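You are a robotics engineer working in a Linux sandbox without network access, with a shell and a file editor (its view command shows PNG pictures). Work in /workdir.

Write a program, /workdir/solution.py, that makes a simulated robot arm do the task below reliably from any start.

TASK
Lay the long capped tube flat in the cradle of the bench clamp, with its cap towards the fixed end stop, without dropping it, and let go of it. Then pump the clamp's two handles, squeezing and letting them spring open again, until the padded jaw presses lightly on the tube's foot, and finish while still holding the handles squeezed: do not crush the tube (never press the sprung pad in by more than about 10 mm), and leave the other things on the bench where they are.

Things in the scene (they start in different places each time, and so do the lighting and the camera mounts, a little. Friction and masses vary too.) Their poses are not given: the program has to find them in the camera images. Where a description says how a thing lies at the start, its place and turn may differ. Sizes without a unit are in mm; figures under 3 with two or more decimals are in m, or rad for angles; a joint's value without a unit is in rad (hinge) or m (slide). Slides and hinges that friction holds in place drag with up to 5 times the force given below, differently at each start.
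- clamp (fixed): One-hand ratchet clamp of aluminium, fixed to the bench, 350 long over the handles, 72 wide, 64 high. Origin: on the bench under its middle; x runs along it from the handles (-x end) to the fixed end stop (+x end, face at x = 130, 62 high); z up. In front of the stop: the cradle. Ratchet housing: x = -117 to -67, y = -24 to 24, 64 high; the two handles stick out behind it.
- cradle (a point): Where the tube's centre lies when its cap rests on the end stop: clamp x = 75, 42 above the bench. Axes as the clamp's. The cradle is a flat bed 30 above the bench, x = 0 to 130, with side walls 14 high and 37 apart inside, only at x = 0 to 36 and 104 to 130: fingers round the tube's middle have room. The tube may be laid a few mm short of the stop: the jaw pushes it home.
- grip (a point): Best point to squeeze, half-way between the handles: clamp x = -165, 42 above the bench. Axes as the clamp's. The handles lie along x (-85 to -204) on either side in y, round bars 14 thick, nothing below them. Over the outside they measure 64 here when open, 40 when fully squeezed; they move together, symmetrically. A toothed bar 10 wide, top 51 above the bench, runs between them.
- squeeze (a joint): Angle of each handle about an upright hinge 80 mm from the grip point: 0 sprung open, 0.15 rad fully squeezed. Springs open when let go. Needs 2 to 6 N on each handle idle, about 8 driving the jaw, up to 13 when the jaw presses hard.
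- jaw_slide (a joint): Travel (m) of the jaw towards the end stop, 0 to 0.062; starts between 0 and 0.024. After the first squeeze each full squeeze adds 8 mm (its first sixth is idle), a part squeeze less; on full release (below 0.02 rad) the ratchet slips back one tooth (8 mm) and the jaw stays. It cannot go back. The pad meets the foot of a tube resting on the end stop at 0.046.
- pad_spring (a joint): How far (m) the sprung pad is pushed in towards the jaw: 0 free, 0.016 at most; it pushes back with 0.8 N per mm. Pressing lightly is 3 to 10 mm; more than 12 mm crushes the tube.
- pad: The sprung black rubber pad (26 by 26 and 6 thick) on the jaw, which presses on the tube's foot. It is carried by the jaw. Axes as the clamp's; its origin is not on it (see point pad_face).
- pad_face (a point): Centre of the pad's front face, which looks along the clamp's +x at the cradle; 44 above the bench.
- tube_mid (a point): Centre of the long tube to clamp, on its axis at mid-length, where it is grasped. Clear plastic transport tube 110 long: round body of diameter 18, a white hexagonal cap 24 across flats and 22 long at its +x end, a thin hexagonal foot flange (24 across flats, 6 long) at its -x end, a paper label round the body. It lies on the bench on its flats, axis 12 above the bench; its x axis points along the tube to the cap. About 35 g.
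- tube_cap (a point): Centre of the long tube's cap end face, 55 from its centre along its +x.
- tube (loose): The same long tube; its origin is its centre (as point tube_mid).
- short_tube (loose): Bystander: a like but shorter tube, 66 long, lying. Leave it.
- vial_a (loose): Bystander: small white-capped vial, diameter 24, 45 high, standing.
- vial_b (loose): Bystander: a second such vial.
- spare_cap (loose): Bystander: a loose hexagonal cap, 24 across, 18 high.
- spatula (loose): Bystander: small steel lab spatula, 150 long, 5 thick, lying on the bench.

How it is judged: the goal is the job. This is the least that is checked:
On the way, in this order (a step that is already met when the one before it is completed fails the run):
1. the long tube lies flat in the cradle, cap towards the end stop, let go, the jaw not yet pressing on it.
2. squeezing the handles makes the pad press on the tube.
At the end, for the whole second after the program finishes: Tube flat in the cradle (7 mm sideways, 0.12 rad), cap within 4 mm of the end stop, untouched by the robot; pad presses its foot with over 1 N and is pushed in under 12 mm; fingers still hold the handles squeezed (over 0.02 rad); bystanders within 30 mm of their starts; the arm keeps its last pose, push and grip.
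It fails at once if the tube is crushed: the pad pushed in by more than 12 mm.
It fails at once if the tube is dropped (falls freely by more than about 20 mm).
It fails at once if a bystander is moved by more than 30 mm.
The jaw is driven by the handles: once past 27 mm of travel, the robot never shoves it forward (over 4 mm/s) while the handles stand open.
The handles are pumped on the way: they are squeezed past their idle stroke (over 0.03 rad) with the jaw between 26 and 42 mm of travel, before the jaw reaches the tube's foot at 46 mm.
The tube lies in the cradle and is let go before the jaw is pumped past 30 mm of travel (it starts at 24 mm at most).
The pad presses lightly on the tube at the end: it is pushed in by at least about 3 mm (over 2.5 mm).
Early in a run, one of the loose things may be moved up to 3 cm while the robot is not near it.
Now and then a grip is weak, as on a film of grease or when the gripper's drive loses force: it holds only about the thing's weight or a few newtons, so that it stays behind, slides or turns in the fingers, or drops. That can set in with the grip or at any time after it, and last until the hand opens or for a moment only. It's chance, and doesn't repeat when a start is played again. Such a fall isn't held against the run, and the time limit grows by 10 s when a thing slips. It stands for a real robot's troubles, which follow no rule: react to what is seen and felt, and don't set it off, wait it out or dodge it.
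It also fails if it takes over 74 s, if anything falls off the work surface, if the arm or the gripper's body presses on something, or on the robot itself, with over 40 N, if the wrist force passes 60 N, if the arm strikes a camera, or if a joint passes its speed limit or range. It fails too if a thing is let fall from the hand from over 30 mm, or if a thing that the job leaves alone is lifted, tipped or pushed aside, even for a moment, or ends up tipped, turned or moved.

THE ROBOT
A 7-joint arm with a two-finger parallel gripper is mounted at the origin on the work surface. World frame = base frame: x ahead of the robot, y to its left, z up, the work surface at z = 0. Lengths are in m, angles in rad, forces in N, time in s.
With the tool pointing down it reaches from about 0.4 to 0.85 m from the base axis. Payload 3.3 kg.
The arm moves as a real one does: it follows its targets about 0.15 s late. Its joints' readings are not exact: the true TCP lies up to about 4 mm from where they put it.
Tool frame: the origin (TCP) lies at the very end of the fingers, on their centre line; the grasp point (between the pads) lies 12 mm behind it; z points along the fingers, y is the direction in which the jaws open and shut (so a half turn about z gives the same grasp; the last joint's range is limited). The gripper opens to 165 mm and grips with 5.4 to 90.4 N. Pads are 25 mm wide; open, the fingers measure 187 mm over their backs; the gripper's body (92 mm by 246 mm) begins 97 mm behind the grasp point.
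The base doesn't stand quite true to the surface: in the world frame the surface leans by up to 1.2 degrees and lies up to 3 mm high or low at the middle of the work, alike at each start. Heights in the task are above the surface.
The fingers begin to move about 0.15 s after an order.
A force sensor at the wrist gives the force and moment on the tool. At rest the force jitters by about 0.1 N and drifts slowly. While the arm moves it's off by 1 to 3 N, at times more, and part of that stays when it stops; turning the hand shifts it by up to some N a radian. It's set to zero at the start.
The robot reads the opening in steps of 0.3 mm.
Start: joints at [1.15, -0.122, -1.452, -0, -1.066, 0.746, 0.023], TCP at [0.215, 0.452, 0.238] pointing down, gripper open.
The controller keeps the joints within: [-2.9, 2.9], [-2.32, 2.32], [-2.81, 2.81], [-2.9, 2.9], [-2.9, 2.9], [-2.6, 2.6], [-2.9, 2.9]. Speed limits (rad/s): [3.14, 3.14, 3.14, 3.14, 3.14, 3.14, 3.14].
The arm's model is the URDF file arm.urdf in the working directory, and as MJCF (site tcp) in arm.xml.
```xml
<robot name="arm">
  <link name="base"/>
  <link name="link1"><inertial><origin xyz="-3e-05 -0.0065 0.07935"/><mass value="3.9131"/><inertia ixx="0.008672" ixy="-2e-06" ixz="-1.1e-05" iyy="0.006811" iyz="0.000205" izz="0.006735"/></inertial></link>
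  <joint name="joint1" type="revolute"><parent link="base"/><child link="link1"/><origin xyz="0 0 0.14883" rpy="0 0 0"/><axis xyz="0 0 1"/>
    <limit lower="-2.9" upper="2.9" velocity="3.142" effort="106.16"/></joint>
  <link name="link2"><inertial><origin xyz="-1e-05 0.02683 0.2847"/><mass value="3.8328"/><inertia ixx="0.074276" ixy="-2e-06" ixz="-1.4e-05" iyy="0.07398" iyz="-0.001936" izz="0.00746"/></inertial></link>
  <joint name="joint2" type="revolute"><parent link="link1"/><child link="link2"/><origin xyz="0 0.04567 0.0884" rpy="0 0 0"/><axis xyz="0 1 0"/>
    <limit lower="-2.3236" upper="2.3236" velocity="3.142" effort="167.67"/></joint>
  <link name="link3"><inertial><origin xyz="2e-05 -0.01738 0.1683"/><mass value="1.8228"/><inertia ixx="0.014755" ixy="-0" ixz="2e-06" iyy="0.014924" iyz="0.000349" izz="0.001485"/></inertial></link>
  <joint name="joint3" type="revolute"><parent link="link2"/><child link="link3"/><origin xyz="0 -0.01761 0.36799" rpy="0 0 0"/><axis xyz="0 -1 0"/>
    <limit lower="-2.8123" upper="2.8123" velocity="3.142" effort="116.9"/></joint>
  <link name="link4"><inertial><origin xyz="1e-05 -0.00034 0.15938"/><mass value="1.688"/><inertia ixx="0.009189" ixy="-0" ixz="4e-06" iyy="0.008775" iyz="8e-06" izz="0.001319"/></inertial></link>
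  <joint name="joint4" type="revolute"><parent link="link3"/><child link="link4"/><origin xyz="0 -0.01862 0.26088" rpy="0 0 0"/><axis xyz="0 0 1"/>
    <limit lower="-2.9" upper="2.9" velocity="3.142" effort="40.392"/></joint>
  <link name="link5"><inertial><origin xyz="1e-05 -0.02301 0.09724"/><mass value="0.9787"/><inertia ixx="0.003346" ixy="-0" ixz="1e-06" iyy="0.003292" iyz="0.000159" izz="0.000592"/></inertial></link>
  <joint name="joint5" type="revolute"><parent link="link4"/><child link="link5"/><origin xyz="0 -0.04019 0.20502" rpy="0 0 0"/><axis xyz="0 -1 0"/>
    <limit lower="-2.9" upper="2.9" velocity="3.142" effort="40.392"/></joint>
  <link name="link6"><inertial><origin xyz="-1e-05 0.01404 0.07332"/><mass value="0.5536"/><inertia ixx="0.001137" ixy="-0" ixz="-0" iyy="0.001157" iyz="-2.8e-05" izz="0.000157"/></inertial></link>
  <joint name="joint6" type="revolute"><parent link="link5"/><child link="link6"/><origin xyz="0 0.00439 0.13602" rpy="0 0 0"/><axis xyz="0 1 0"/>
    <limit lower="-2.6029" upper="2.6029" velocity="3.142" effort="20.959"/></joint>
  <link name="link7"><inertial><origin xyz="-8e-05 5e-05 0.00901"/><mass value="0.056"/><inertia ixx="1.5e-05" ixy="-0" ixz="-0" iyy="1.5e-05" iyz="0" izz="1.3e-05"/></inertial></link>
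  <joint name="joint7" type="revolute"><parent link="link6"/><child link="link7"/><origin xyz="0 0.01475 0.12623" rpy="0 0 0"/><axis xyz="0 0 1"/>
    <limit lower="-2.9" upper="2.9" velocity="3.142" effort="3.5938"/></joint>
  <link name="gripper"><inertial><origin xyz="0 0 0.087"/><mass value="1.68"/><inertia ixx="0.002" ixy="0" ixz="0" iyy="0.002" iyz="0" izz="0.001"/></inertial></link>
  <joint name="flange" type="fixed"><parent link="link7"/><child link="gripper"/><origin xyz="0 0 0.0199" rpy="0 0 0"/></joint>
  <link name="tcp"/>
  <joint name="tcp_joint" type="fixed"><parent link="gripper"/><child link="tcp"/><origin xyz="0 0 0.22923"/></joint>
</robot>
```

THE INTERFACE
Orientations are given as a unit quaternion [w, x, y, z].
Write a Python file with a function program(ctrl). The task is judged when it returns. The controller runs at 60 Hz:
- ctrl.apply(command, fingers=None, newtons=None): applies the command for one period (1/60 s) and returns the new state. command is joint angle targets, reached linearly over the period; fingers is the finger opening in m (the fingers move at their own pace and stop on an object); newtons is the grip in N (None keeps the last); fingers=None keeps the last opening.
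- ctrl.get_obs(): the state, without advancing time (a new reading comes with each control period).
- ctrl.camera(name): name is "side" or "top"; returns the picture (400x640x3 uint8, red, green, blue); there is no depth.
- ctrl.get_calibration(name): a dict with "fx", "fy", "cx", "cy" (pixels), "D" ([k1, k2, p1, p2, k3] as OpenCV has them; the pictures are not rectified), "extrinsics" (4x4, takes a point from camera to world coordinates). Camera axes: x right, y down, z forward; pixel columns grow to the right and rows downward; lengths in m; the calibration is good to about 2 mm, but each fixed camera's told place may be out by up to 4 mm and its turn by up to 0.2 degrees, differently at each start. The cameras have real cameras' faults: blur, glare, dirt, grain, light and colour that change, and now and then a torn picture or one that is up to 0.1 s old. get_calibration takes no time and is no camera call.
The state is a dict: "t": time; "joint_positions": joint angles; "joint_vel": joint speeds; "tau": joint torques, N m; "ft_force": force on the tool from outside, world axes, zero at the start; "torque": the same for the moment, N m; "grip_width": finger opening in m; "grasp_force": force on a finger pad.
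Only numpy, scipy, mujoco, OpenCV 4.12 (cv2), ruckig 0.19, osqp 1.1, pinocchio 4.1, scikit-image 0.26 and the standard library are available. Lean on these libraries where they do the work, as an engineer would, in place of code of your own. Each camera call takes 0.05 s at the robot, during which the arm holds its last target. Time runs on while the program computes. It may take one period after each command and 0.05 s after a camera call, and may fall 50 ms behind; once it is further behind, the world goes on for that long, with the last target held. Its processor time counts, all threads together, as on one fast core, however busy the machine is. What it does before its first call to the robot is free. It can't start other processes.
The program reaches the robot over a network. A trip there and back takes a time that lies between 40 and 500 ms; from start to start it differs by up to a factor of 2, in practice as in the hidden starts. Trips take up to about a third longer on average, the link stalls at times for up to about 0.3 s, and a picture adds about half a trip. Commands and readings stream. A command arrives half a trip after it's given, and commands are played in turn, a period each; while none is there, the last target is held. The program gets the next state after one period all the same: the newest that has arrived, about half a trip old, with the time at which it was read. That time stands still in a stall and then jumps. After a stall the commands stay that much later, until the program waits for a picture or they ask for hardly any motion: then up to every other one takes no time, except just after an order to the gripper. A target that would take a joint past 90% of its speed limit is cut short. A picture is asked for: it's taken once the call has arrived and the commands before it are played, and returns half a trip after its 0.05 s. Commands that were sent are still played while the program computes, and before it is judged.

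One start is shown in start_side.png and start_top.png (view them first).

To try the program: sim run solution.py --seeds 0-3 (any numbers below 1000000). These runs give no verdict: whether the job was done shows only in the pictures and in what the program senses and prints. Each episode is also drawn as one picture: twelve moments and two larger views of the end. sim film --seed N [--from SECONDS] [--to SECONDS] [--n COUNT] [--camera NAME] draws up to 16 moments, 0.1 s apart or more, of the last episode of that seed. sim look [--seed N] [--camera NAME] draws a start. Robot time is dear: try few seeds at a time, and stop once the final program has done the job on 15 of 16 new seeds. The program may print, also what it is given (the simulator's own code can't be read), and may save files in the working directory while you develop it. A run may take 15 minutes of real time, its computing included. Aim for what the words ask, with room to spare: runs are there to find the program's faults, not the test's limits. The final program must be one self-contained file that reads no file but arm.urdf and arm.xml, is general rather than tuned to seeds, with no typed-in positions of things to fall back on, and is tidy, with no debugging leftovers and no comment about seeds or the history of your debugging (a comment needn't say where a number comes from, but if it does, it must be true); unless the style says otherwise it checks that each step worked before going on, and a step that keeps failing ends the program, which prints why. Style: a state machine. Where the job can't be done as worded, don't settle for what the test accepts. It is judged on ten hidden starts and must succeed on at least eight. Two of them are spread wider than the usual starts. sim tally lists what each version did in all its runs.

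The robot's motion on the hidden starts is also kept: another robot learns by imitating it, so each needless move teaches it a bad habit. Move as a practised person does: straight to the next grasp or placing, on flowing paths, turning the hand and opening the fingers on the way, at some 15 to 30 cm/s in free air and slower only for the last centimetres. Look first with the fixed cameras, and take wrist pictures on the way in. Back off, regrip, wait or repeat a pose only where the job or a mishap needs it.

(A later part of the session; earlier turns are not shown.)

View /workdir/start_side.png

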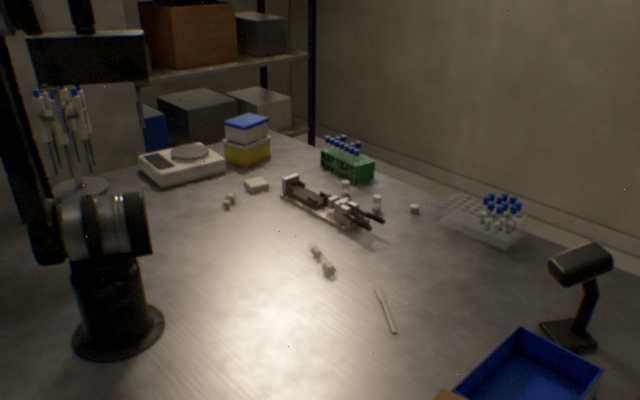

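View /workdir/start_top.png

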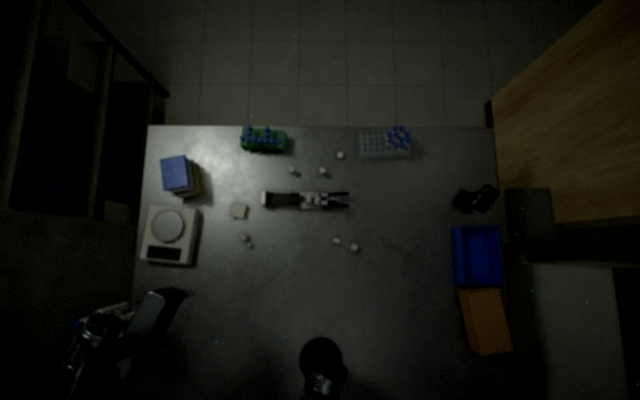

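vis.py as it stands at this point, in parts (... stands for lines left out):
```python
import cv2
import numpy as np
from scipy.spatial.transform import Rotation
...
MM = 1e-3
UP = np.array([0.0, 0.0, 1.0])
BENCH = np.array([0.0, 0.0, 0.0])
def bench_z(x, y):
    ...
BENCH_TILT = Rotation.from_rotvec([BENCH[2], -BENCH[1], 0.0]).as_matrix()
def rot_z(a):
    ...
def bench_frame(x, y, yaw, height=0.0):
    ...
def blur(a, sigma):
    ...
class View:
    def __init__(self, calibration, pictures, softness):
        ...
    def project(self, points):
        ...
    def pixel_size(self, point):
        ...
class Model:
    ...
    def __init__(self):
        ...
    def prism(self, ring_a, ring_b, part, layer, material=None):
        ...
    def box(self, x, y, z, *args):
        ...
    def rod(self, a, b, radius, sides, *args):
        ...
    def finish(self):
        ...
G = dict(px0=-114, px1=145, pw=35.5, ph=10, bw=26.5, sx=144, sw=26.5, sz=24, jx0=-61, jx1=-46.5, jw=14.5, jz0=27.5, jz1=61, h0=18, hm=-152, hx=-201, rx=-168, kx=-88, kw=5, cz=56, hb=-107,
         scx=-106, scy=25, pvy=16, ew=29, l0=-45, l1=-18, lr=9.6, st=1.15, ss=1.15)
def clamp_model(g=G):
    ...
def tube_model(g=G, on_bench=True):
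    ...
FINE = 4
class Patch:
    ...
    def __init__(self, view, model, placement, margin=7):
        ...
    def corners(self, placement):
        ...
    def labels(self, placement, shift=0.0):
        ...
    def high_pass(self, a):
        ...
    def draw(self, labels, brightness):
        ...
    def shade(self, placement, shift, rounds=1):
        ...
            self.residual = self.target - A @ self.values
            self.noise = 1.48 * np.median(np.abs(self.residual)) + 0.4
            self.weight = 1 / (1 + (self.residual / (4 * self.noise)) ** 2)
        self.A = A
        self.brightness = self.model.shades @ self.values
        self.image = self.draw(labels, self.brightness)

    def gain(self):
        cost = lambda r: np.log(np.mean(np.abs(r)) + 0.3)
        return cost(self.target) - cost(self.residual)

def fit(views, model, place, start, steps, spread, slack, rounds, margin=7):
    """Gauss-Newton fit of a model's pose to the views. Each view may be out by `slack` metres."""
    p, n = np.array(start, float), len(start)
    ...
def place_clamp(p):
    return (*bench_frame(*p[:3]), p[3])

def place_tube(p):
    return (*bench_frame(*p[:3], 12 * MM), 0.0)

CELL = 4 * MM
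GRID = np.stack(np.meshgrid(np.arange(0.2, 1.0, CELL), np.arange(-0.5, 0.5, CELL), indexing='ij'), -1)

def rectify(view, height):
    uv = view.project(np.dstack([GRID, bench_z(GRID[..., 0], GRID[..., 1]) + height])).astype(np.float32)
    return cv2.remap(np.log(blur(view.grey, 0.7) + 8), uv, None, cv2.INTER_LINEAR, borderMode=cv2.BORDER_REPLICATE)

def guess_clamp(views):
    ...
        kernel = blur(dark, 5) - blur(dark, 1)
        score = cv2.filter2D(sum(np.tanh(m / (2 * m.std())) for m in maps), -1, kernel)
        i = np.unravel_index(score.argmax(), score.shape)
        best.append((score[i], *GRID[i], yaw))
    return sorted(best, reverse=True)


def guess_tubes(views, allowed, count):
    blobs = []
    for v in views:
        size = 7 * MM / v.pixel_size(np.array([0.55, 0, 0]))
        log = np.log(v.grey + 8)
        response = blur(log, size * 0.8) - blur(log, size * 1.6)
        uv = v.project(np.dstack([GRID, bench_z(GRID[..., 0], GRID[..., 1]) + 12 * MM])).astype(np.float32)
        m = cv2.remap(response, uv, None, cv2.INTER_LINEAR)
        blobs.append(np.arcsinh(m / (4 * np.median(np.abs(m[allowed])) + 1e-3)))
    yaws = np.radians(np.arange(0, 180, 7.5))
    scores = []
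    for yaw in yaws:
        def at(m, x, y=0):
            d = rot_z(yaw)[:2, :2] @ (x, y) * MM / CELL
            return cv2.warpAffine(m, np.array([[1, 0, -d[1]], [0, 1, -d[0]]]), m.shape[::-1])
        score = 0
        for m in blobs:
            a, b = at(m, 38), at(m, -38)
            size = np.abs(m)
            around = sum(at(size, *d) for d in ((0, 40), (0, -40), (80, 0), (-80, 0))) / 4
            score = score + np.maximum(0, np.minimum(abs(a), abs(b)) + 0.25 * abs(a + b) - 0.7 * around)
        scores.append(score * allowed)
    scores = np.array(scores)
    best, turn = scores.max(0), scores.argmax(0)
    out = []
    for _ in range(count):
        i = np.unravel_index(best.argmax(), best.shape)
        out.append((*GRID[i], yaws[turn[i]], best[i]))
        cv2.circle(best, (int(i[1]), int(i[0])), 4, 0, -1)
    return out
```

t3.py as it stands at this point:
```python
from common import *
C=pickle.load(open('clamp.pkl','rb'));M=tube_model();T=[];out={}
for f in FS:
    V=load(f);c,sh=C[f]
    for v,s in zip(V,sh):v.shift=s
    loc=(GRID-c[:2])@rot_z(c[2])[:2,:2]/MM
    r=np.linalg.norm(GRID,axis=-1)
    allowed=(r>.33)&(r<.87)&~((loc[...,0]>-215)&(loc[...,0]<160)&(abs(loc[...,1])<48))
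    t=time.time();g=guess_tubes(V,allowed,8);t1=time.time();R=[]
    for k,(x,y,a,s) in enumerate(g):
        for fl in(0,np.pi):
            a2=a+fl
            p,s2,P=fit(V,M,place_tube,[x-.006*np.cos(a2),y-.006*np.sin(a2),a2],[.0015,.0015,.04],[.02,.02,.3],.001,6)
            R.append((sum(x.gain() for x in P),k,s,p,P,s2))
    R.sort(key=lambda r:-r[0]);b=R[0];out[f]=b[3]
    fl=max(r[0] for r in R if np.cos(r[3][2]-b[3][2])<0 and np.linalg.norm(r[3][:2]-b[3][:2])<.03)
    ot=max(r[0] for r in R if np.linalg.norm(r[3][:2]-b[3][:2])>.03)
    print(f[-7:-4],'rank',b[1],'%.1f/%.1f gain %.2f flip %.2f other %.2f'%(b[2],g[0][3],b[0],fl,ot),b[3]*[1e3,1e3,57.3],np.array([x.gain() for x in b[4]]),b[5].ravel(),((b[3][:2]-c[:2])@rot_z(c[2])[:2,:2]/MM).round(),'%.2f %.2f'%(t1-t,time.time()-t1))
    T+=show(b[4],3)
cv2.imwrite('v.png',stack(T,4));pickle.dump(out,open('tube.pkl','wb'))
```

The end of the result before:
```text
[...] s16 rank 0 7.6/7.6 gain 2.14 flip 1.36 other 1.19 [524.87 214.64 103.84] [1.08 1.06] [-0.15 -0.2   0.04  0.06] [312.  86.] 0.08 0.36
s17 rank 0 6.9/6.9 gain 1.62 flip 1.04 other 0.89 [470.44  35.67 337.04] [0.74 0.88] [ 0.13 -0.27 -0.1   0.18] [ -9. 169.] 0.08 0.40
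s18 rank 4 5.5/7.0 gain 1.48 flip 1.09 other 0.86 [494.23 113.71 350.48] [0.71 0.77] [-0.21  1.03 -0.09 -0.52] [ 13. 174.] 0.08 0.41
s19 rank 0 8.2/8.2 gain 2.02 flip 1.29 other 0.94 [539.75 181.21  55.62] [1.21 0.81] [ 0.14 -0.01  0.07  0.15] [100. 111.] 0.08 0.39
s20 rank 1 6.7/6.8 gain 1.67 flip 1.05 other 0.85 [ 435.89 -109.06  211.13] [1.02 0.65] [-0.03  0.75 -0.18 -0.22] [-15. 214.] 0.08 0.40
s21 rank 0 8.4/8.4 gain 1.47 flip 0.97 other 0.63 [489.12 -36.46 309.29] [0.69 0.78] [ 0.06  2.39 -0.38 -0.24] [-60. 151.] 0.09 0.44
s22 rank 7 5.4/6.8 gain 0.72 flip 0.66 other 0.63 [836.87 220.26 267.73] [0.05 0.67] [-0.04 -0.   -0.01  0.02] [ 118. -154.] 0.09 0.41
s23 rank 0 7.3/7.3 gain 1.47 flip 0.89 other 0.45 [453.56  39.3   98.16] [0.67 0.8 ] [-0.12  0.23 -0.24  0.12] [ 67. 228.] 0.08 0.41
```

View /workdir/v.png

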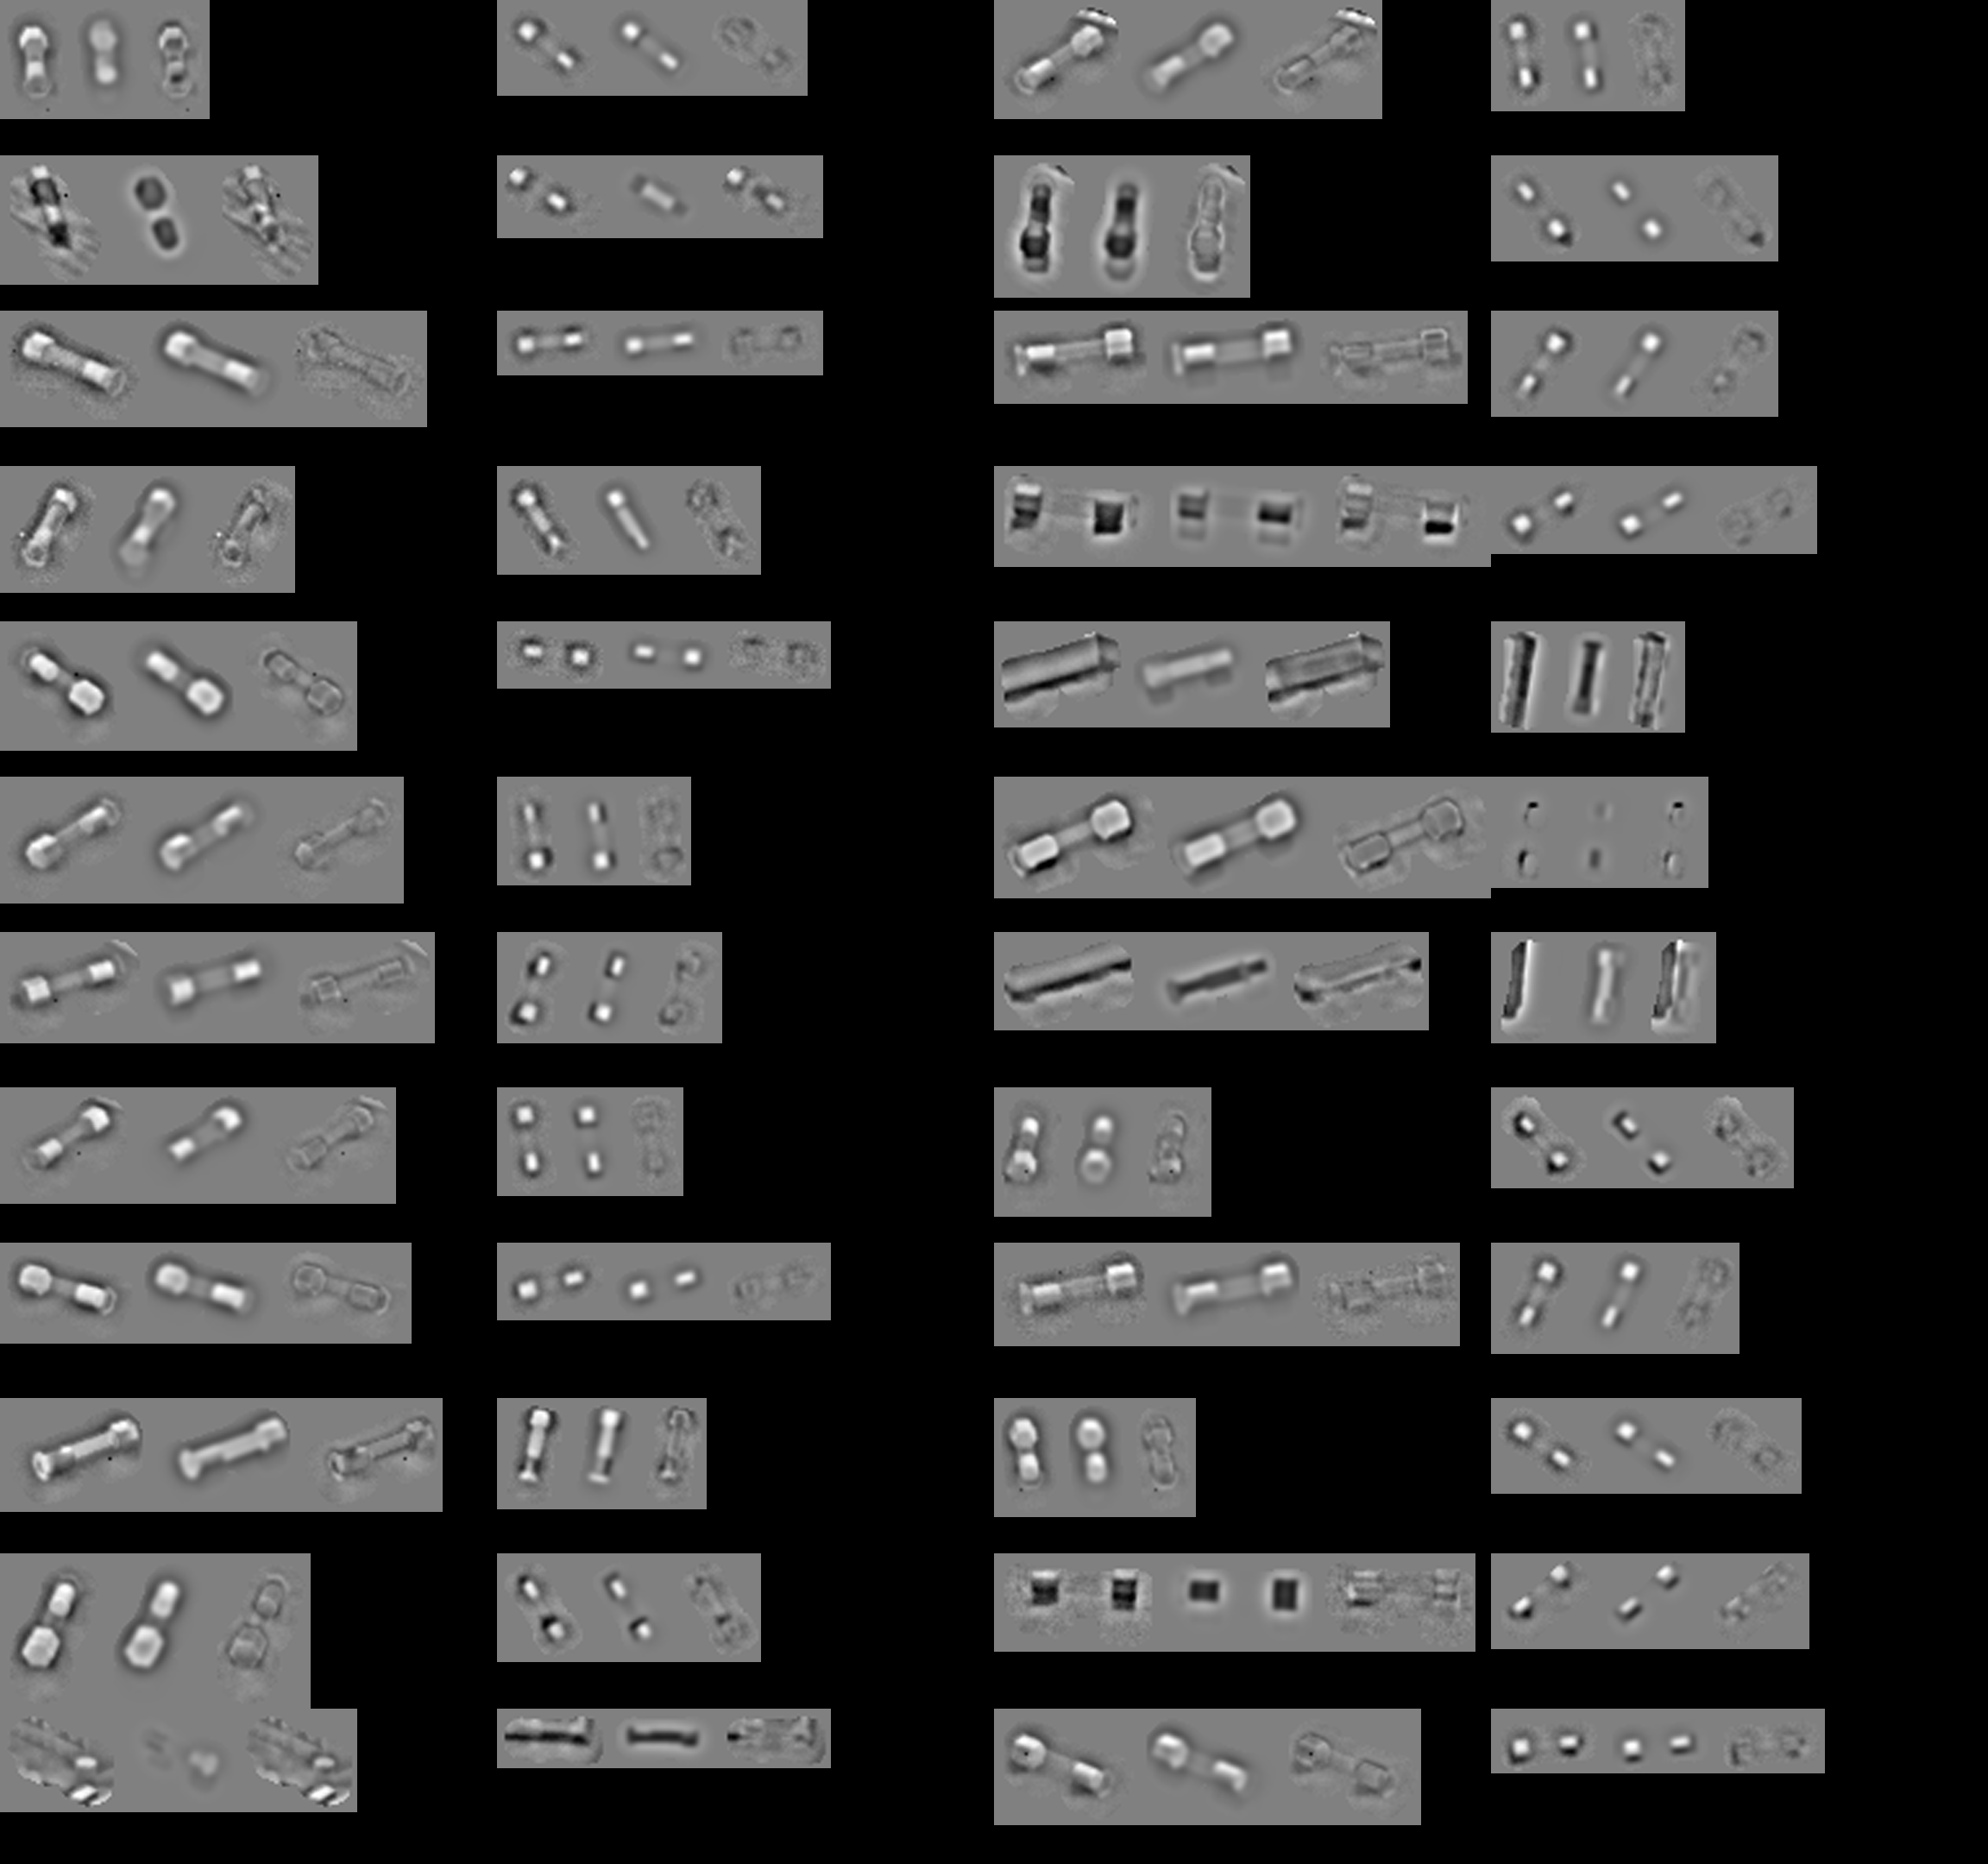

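```bash
cd /workdir; python - <<'E'
s=open('vis.py').read()
a=s.index('def guess_tubes')
s=s[:a]+'''
def on_bench(xy, height):
    return np.dstack([xy, bench_z(xy[..., 0], xy[..., 1]) + height])

def guess_tubes(views, model, allowed, count, step=15):
    """Likely poses of a tube on the bench: a matched filter, drawn from the model, over a map of the bench."""
    rows, columns = (np.flatnonzero(allowed.any(k)) for k in (1, 0))
    crop = np.s_[max(rows[0] - 20, 0):rows[-1] + 21, max(columns[0] - 20, 0):columns[-1] + 21]
    grid, allowed = GRID[crop], allowed[crop]
    middle = grid[allowed].mean(0)
    r = np.arange(-22, 23) * CELL
    local = on_bench(middle + np.stack(np.meshgrid(r, r, indexing='ij'), -1), 12 * MM)
    white = np.isin(model.parts, ('cap', 'label'))
    tones = [white, white * model.normals[:, 2], model.parts == 'body', np.char.startswith(model.parts, 'mirror')]
    yaws = np.radians(np.arange(0, 360, step))
    scores = np.zeros((len(yaws), *allowed.shape), np.float32)
    for view in views:
        picture = view.grey - blur(view.grey, 3.0)
        picture = cv2.remap(picture, view.project(on_bench(grid, 12 * MM)).astype(np.float32), None, cv2.INTER_LINEAR)
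        for score, yaw in zip(scores, yaws):
            placement = place_tube([*middle, yaw])
            patch = Patch(view, model, placement)
            uv = (view.project(local) - patch.low).astype(np.float32)
            flat = lambda image: cv2.remap(image, uv, None, cv2.INTER_LINEAR)
            labels = patch.labels(placement)
            window = flat(patch.near.reshape(patch.h, patch.w).astype(np.float32)).round()
            basis = np.linalg.qr(np.stack([(flat(patch.draw(labels, np.r_[0, t])) * window).ravel() for t in tones], 1))[0]
            parts = [cv2.filter2D(picture, -1, b.reshape(window.shape)) ** 2 for b in basis.T]
            explained = parts[0] + parts[1] + 0.5 * (parts[2] + parts[3])
            share = explained / (cv2.filter2D(picture ** 2, -1, window) + 0.5 * window.sum())
            score += cv2.dilate(share, np.ones((3, 3))) / 2 + share / 2
    best, turn = scores.max(0) * allowed, scores.argmax(0)
    out = []
    for _ in range(count):
        i = np.unravel_index(best.argmax(), best.shape)
        out.append((*grid[i], yaws[turn[i]], best[i]))
        cv2.circle(best, (int(i[1]), int(i[0])), 4, 0, -1)
    return out
'''
s=s.replace("np.arange(0.2, 1.0, CELL), np.arange(-0.5, 0.5, CELL)","np.arange(0.24, 0.96, CELL), np.arange(-0.48, 0.48, CELL)")
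open('vis.py','w').write(s)
s=open('t3.py').read()
s=s.replace("guess_tubes(V,allowed,8)","guess_tubes(V,M,allowed,5)").replace("[x-.006*np.cos(a2),y-.006*np.sin(a2),a2]","[x+.012*np.cos(a)*(fl>0),y+.012*np.sin(a)*(fl>0),a2]").replace("%.1f/%.1f","%.2f/%.2f").replace("g[0][3],b[0]","max(q[3] for q in g if np.linalg.norm(q[:2]-b[3][:2])>.03),b[0]").replace("(r<.87)","(r<.87)&(abs(GRID[...,1])<.4)")
open('t3.py','w').write(s)
E
python t3.py
```

View /workdir/v.png

```text
s00 rank 0 0.87/0.80 gain 1.24 flip 0.91 other 0.85 [549.11 162.89  52.24] [0.47 0.78] [-0.09 -0.13  0.04  0.04] [196. 129.] 0.80 0.23
s01 rank 0 0.90/0.88 gain 1.38 flip 0.99 other 0.67 [518.64 119.95   8.75] [0.54 0.84] [-0.24  1.27 -0.19 -0.4 ] [ 18. 135.] 0.74 0.26
s02 rank 0 1.30/0.89 gain 1.31 flip 0.88 other 0.91 [475.03  63.53  59.02] [0.5  0.81] [ 0.04  0.59 -0.12 -0.02] [  5. 230.] 0.75 0.24
s03 rank 1 0.93/0.86 gain 1.69 flip 1.43 other 0.94 [502.17 -30.47 220.76] [0.94 0.75] [ 0.15  0.64 -0.15 -0.08] [-59. 141.] 0.74 0.25
s04 rank 3 0.85/0.90 gain 1.90 flip 1.28 other 1.16 [506.9   19.98 457.74] [1.02 0.88] [-0.38  0.35  0.09 -0.09] [ 68. 112.] 0.76 0.24
s05 rank 0 1.31/0.90 gain 1.67 flip 1.10 other 1.02 [424.13  90.09 326.24] [0.85 0.82] [ 0.41 -0.35 -0.04  0.19] [-40. 157.] 0.75 0.24
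s06 rank 0 1.07/0.85 gain 1.12 flip 0.86 other 0.73 [538.98  36.36  32.75] [0.5  0.62] [-0.06  0.44 -0.09 -0.12] [-64. 154.] 0.78 0.22
s07 rank 1 1.12/0.97 gain 1.47 flip 1.30 other 0.88 [ 509.08 -155.44  122.01] [0.4  1.06] [-0.01 -1.03  0.17  0.46] [-303.   78.] 0.80 0.26
s08 rank 2 0.89/0.90 gain 1.64 flip 1.02 other 1.28 [492.51 108.24 264.6 ] [1.05 0.59] [ 0.14  0.45 -0.19 -0.02] [114. 167.] 0.73 0.26
s09 rank 0 0.72/0.69 gain 0.90 flip 0.37 other 0.76 [480.14 159.05 264.49] [0.69 0.21] [-0.99 -0.35  0.65 -0.46] [256.  72.] 0.73 0.24
s10 rank 0 1.15/0.92 gain 1.61 flip 0.99 other 1.05 [469.18 148.03 191.18] [0.89 0.71] [-0.26 -0.15  0.12 -0.05] [230. 169.] 0.75 0.25
s11 rank 1 0.80/0.85 gain 1.08 flip 0.63 other 0.94 [ 420.05 -156.77  351.68] [0.85 0.23] [ 0.24  0.83 -0.4  -0.12] [-154.  166.] 0.75 0.25
s12 rank 1 0.98/0.82 gain 1.57 flip 1.04 other 0.99 [529.85 128.75 524.23] [0.86 0.71] [-0.03  0.86 -0.28 -0.29] [ 44. 128.] 0.74 0.25
s13 rank 2 0.76/0.75 gain 0.62 flip 0.55 other 0.54 [807.46 -75.46 275.19] [0.21 0.41] [-0.05  0.11 -0.06  0.04] [ -19. -180.] 0.74 0.26
s14 rank 0 1.42/0.88 gain 1.83 flip 1.06 other 0.64 [515.88 125.22  11.13] [0.83 1.  ] [ 0.32  0.27 -0.35  0.12] [104. 133.] 0.77 0.24
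s15 rank 1 0.86/0.86 gain 1.57 flip 0.86 other 0.55 [544.56 146.08 223.82] [0.91 0.66] [-0.14  1.11 -0.29 -0.01] [117. 122.] 0.77 0.26
s16 rank 0 1.66/0.86 gain 2.14 flip 1.38 other 1.27 [524.94 214.79 103.8 ] [1.08 1.05] [-0.13 -0.18  0.06  0.05] [312.  86.] 0.79 0.24
s17 rank 0 1.08/0.89 gain 1.61 flip 1.02 other 0.90 [470.27  35.04 336.89] [0.72 0.89] [ 0.07 -0.35 -0.04  0.16] [-10. 169.] 0.77 0.24
s18 rank 2 0.79/0.80 gain 0.88 flip 0.87 other 0.76 [780.5  109.36 251.43] [0.16 0.72] [-0.13  0.25  0.03 -0.09] [  56. -109.] 0.78 0.22
s19 rank 0 1.38/0.95 gain 2.07 flip 1.41 other 1.08 [539.55 181.2   55.63] [1.21 0.86] [0.17 0.03 0.03 0.16] [100. 111.] 0.76 0.25
s20 rank 0 1.24/0.86 gain 1.67 flip 1.05 other 1.04 [ 436.33 -108.77  211.08] [1.02 0.66] [-0.08  0.86 -0.17 -0.18] [-15. 213.] 0.75 0.25
s21 rank 1 0.88/0.87 gain 1.39 flip 1.03 other 0.76 [488.48 -37.35 309.87] [0.7  0.69] [-0.08  2.21 -0.35 -0.2 ] [-61. 152.] 0.77 0.27
s22 rank 1 0.72/0.75 gain 0.91 flip 0.79 other 0.53 [470.1  140.81 244.67] [0.42 0.49] [ 0.09  0.54 -0.09 -0.07] [ 66. 217.] 0.78 0.26
s23 rank 0 0.86/0.78 gain 1.50 flip 0.87 other 0.67 [452.56  39.47  97.73] [0.71 0.79] [ 0.17  0.39 -0.22 -0.01] [ 67. 229.] 0.78 0.27
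```

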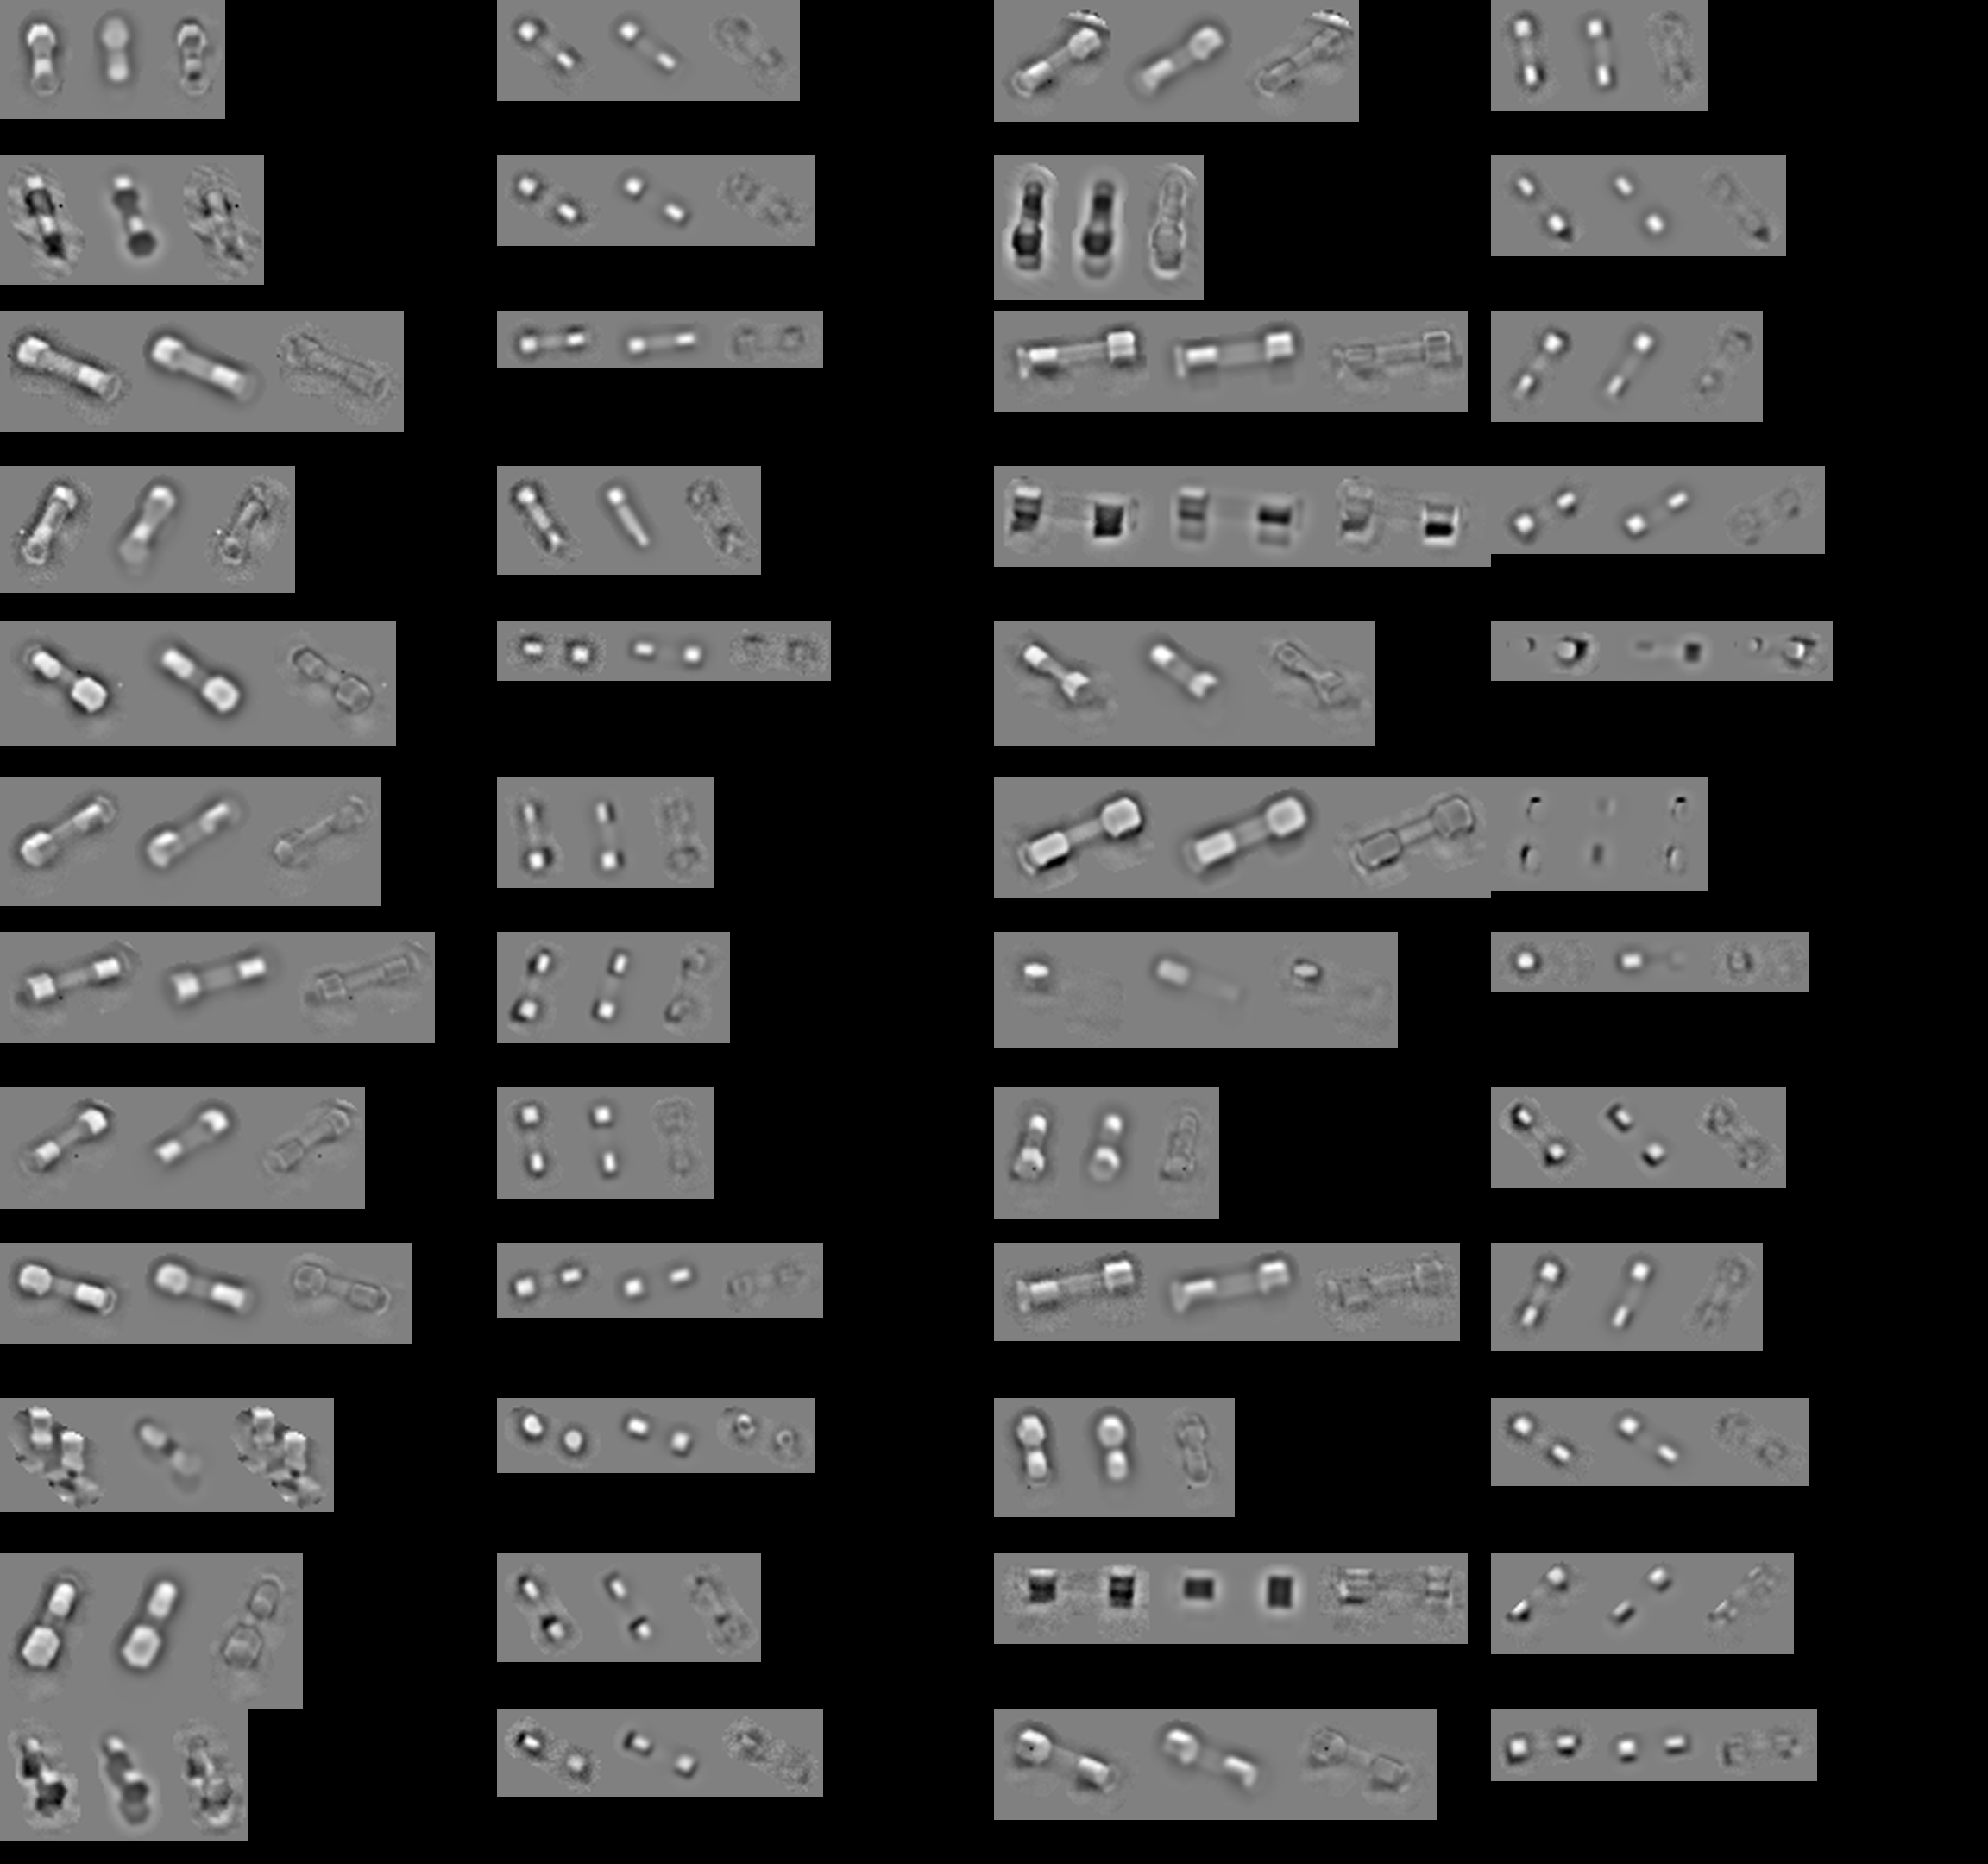

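```bash
cd /workdir; python - <<'E'
s=open('vis.py').read()
a=s.index('def guess_tubes')
s=s[:a]+'''def lumpiness(view, point):
    """Picture of how well a cap-sized lump, lit from any side, explains each spot."""
    radius = LR * MM / view.pixel_size(point)
    r = np.arange(-14, 15) / radius
    u, v = np.meshgrid(r, r)
    disc = lambda du, dv, size=1: np.clip((size - np.hypot(u - du, v - dv)) * radius + 0.5, 0, 1)
    lump, window = disc(0, 0), disc(0, 0.2, LW)
    shapes = [blur(s, view.softness) for s in (lump, lump * v, lump * u, disc(0, 1) * (1 - lump))]
    basis = np.linalg.qr(np.stack([((s - blur(s, 3.0)) * window).ravel() for s in shapes], 1))[0]
    picture = view.grey - blur(view.grey, 3.0)
    parts = [cv2.filter2D(picture, -1, b.reshape(u.shape)) ** 2 for b in basis.T]
    energy = cv2.filter2D(picture ** 2, -1, window) + LN * window.sum()
    return (parts[0] + LK * sum(parts[1:])) / energy

LR, LW, LN, LK, LE = 11, 2.2, 1.0, 0.6, 0.1
def guess_tubes(views, allowed, count):
    """Likely poses of a tube on the bench: pairs of lumps as far apart as its cap and its label."""
    points = on_bench(GRID, 12 * MM)
    lumps = 0
    for v in views:
        uv = v.project(points).astype(np.float32)
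        lumps = lumps + cv2.remap(lumpiness(v, points[allowed].mean(0)), uv, None, cv2.INTER_LINEAR)
    lumps = lumps * allowed
    yaws = np.radians(np.arange(0, 180, 5))
    def moved(yaw, distance):
        d = rot_z(yaw)[:2, 0] * distance / CELL
        return cv2.warpAffine(lumps, np.array([[1, 0, -d[1]], [0, 1, -d[0]]]), lumps.shape[::-1])
    scores = np.array([np.sqrt(np.maximum(0, moved(yaw, 38 * MM) * moved(yaw, -38 * MM))) for yaw in yaws])
    best, turn = scores.max(0) * allowed, scores.argmax(0)
    out = []
    for _ in range(count):
        i = np.unravel_index(best.argmax(), best.shape)
        out.append((*GRID[i], yaws[turn[i]], best[i]))
        cv2.circle(best, (int(i[1]), int(i[0])), 3, 0, -1)
    return out

def tube_score(patches, placement):
    """How well the tube's model explains the pictures; both of its ends must be there."""
    axes, origin, _ = placement
    score = 0.0
    for patch in patches:
        pixels = np.argwhere(patch.near.reshape(patch.h, patch.w))[:, ::-1] + patch.low
        cap, label = patch.view.project(origin + np.outer([44 * MM, -32 * MM], axes[:, 0]))
        cap_end = (pixels - (cap + label) / 2) @ (cap - label) > 0
        gains = [patch.gain(cap_end), patch.gain(~cap_end)]
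        score += 0.75 * min(gains) + 0.25 * max(gains)
    return score
'''
s=s.replace('''    def gain(self):
        cost = lambda r: np.log(np.mean(np.abs(r)) + 0.3)''','''    def gain(self, where=slice(None)):
        cost = lambda r: np.log(np.abs(r[where]).sum() / max(len(r[where]), 1) + 0.3)''')
open('vis.py','w').write(s)
s=open('t3.py').read()
s=s.replace("guess_tubes(V,M,allowed,5)","guess_tubes(V,allowed,10)").replace("[x+.012*np.cos(a)*(fl>0),y+.012*np.sin(a)*(fl>0),a2]","[x-.006*np.cos(a2),y-.006*np.sin(a2),a2]").replace("sum(x.gain() for x in P),k","tube_score(P,place_tube(p)),k")
open('t3.py','w').write(s)
E
python t3.py
```

```text
s00 rank 3 0.82/0.91 gain 1.73 flip 0.98 other 0.50 [548.68 158.22  52.39] [1.12 0.81] [-0.32  1.67 -0.25 -0.66] [191. 129.] 0.20 0.58
s01 rank 1 0.82/0.75 gain 1.37 flip 0.96 other 0.46 [518.58 119.27   8.71] [0.57 0.85] [-0.3   1.39 -0.27 -0.43] [ 18. 135.] 0.12 0.52
s02 rank 0 1.03/0.86 gain 1.31 flip 0.85 other 0.62 [474.85  63.57  59.04] [0.51 0.82] [ 0.1   0.56 -0.09 -0.04] [  5. 230.] 0.12 0.49
s03 rank 0 1.14/0.79 gain 1.60 flip 1.33 other 0.54 [501.98 -30.89 220.75] [0.87 0.75] [ 0.07  0.45 -0.2  -0.13] [-59. 141.] 0.19 0.54
s04 rank 0 1.18/1.03 gain 1.85 flip 1.20 other 0.94 [505.87  19.42  97.64] [1.  0.9] [-0.23  0.11  0.03 -0.18] [ 67. 113.] 0.12 0.47
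s05 rank 0 1.10/0.93 gain 1.58 flip 0.97 other 0.73 [424.2  90.1 326.3] [0.85 0.8 ] [ 0.41 -0.34  0.01  0.2 ] [-40. 157.] 0.16 0.51
s06 rank 0 0.90/0.83 gain 0.98 flip 0.69 other 0.57 [539.34  36.44  32.88] [0.5  0.63] [-0.09  0.47 -0.05 -0.08] [-64. 153.] 0.12 0.51
s07 rank 0 1.08/0.91 gain 1.20 flip 1.08 other 0.60 [ 510.32 -153.62  121.88] [0.4  0.89] [ 0.14 -0.71  0.05  0.15] [-302.   77.] 0.12 0.57
s08 rank 0 1.13/0.90 gain 1.57 flip 0.91 other 0.55 [492.5  108.32 264.65] [1.05 0.59] [ 0.15  0.46 -0.18 -0.04] [114. 167.] 0.12 0.51
s09 rank 0 0.80/0.69 gain 0.66 flip 0.35 other 0.57 [487.22 169.17 264.25] [0.65 0.37] [-0.62  1.42  0.27 -0.51] [265.  64.] 0.13 0.54
s10 rank 0 1.06/0.93 gain 1.50 flip 0.85 other 0.76 [469.34 148.27 191.22] [0.87 0.72] [-0.25 -0.08  0.16 -0.02] [230. 169.] 0.12 0.54
s11 rank 0 0.94/0.90 gain 0.81 flip 0.77 other 0.77 [790.3  -31.54  88.51] [0.4  0.52] [-0.35 -0.02  0.26 -0.07] [  38. -175.] 0.13 0.52
s12 rank 0 1.30/1.10 gain 1.51 flip 0.99 other 0.86 [531.51 130.48 163.55] [0.79 0.76] [-0.11  0.61 -0.14 -0.08] [ 46. 127.] 0.14 0.53
s13 rank 0 0.89/0.85 gain 0.62 flip 0.56 other 0.61 [498.76  48.68 207.29] [0.13 0.52] [-0.1  -0.68  0.22  0.11] [ 76. 139.] 0.12 0.53
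s14 rank 0 1.38/1.01 gain 1.70 flip 0.95 other 0.65 [515.73 125.31  11.06] [0.79 0.95] [ 0.38  0.31 -0.3   0.11] [105. 133.] 0.12 0.52
s15 rank 0 1.10/0.83 gain 1.48 flip 0.75 other 0.70 [544.17 145.54 223.85] [0.91 0.65] [-0.17  0.99 -0.34 -0.07] [117. 122.] 0.12 0.56
s16 rank 0 1.24/0.91 gain 2.06 flip 1.31 other 1.00 [525.   214.84 103.83] [1.09 1.02] [-0.14 -0.18  0.08  0.05] [312.  86.] 0.13 0.51
s17 rank 0 1.15/0.87 gain 1.55 flip 1.02 other 0.59 [470.14  34.98 336.81] [0.73 0.89] [ 0.09 -0.39 -0.04  0.14] [-10. 169.] 0.12 0.52
s18 rank 1 0.85/0.93 gain 1.37 flip 0.94 other 0.81 [494.26 113.97  -9.58] [0.69 0.79] [-0.19  1.05 -0.06 -0.46] [ 13. 174.] 0.12 0.54
s19 rank 0 1.34/1.17 gain 1.92 flip 1.16 other 0.86 [539.64 181.31  55.56] [1.21 0.81] [ 0.23 -0.02  0.07  0.14] [100. 111.] 0.12 0.48
s20 rank 3 0.91/1.18 gain 1.67 flip 0.98 other 0.81 [ 436.63 -108.32  211.15] [1.02 0.68] [ 0.01  0.94 -0.15 -0.18] [-14. 213.] 0.12 0.51
s21 rank 1 0.97/0.89 gain 1.33 flip 0.96 other 0.70 [489.17 -36.83 309.72] [0.69 0.79] [-0.12  2.34 -0.47 -0.26] [-61. 151.] 0.13 0.53
s22 rank 0 0.82/0.80 gain 0.87 flip 0.56 other 0.62 [470.04 140.66 244.61] [0.42 0.49] [ 0.05  0.5  -0.11 -0.07] [ 66. 217.] 0.12 0.49
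s23 rank 0 1.11/0.75 gain 1.49 flip 0.81 other 0.44 [452.93  39.44  97.76] [0.73 0.8 ] [ 0.03  0.43 -0.23  0.05] [ 67. 229.] 0.12 0.50
```

```bash
cd /workdir; cat > armlib.py <<'E'
import os
import mujoco
DT = 1 / 60

class Arm:
    def __init__(self, ctrl):
        self.ctrl = ctrl
        self.model = mujoco.MjModel.from_xml_path('arm.xml')
        self.data = mujoco.MjData(self.model)
        self.state = ctrl.get_obs()
        self.q = np.array(self.state['joint_positions'], float)
        self.posture = self.q.copy()
        self.pose = self.measured()
        self.log = []; self.tag=''; self.fing=None

    def forward(self, q):
        self.data.qpos[:] = q
        mujoco.mj_kinematics(self.model, self.data)
        return self.data.site_xpos[0].copy(), self.data.site_xmat[0].reshape(3, 3).copy()

    def measured(self):
        q = self.state['joint_positions']
        p, R = self.forward(q)
        yaw = np.arctan2(R[1, 0], R[0, 0])
        rough = q[0] - q[6] + np.pi
        return np.r_[p, rough + (yaw - rough + np.pi) % (2 * np.pi) - np.pi]

    def solve(self, pose):
        want = BENCH_TILT @ rot_z(pose[3]) @ np.diag([1.0, -1.0, -1.0])
        q, J = self.q.copy(), np.zeros((6, 7))
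        for _ in range(2):
            p, R = self.forward(q)
            mujoco.mj_comPos(self.model, self.data)
            mujoco.mj_jacSite(self.model, self.data, J[:3], J[3:], 0)
            turn = Rotation.from_matrix(want @ R.T).as_rotvec()
            inverse = J.T @ np.linalg.inv(J @ J.T + 1e-5 * np.eye(6))
            q += inverse @ np.r_[pose[:3] - p, turn]
        return q

    def step(self, pose=None, fingers=None, newtons=None):
        if pose is not None:
            self.pose = np.array(pose, float)
            self.q = self.q + np.clip(self.solve(self.pose) - self.q, -2.5 * DT, 2.5 * DT)
        self.state = self.ctrl.apply(self.q, fingers, newtons)
        if fingers is not None: self.fing=fingers
        s=self.state
        self.log.append(dict(s,cmd=self.pose.copy(),qc=self.q.copy(),m=self.measured(),tag=self.tag,fing=self.fing))

    def move(self, goal, T, **k):
        a=self.pose.copy();n=int(T/DT)
        for i in range(1,n+1):
            u=i/n;self.step(a+(np.array(goal)-a)*(10*u**3-15*u**4+6*u**5),**k)
    def hold(self,T,**k):
        for i in range(int(T/DT)): self.step(**k)
E
cat > e1.py <<'E'
import pickle
def program(ctrl):
    a=Arm(ctrl);print(a.pose);pics=[]
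    yaw=np.pi
    for k,(x,y) in enumerate([(.42,.1),(.42,-.12),(.70,-.2),(.70,.14),(.56,.1)]):
        a.tag='move%d'%k
        if k:
            a.move(np.r_[a.pose[:2],.1,yaw],.7)
        a.move([x,y,.1,yaw],1.8,fingers=.03);a.move([x,y,.012,yaw],1);a.hold(.4)
        f0=a.state['ft_force'].copy();a.tag='probe%d'%k
        while a.state['ft_force'][2]-f0[2]<4 and a.pose[2]>-.015:
            a.step(a.pose-[0,0,.008*DT,0])
        a.hold(.4);print(a.pose,a.measured(),a.state['ft_force']-f0,a.q)
        pics.append((a.state,ctrl.camera('side'),ctrl.camera('top')))
    a.move(np.r_[a.pose[:2],.05,yaw],.7)
    pickle.dump((a.log,pics,{n:ctrl.get_calibration(n) for n in('side','top')}),open('/workdir/e1.pkl','wb'))
E
cat vis.py armlib.py e1.py > x.py; sim run x.py --seeds 16; python -c "import matplotlib; print(1)"
```

```text
seed 16: ran (34.94 s)
  peaks (forces smoothed over 0.04 s; joint_speed as a share of its limit): {'wrist_N': 15.13, 'joint_speed': 0.31}
  printed:
    [0.21357261 0.45098401 0.23721889 4.26780335]
    [ 0.42        0.1        -0.00626667  3.14159265] [ 0.41999809  0.10000621 -0.00354531  3.1415544 ] [-2.56153544 -0.20658199 14.93680488] [ 2.60637566e-01 -2.01692968e-01 -1.99430050e+00 -3.56707298e-14
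     -9.66093870e-01  3.82891253e-01  2.60637566e-01]
    [ 0.42       -0.12       -0.004       3.14159265] [ 4.19992986e-01 -1.20032738e-01 -1.49692280e-03  3.14156317e+00] [-2.30067054  1.19677158 14.20786343] [-2.51717259e-01 -1.90261168e-01 -1.98029074e+00 -3.41874192e-14
     -9.63286090e-01  3.88276994e-01 -2.51717259e-01]
    [ 7.00000000e-01 -2.00000000e-01  2.66666667e-04  3.14159265e+00] [ 0.6999817  -0.20007814  0.00327947  3.14150202] [-1.51364991  0.90760637 10.00339029] [-2.62351421e-01  5.21033591e-01 -1.21021227e+00 -1.50283802e-14
     -7.36973006e-01  6.73373784e-01 -2.62351421e-01]
    [ 7.00000000e-01  1.40000000e-01 -2.93333333e-03  3.14159265e+00] [6.99996646e-01 1.40105521e-01 1.22268002e-04 3.14166744e+00] [-2.12899907  0.05904801 10.44001604] [ 2.13659908e-01  4.88768454e-01 -1.25757052e+00 -1.59608575e-14
     -7.45943989e-01  6.49309695e-01  2.13659908e-01]
    [ 0.56        0.1        -0.00453333  3.14159265] [ 5.60021810e-01  9.99733327e-02 -1.54415163e-03  3.14159890e+00] [-1.93889091  0.51812451 12.84804414] [ 1.97119566e-01  1.44374282e-01 -1.66490061e+00 -2.15286706e-14
     -8.50073852e-01  4.82243906e-01  1.97119566e-01]
seed 16 drawn, picture: /workdir/pics/film_25_16.png
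1 run
Traceback (most recent call last):
  File "<string>", line 1, in <module>
    import matplotlib; print(1)
    ^^^^^^^^^^^^^^^^^
ModuleNotFoundError: No module named 'matplotlib'
```

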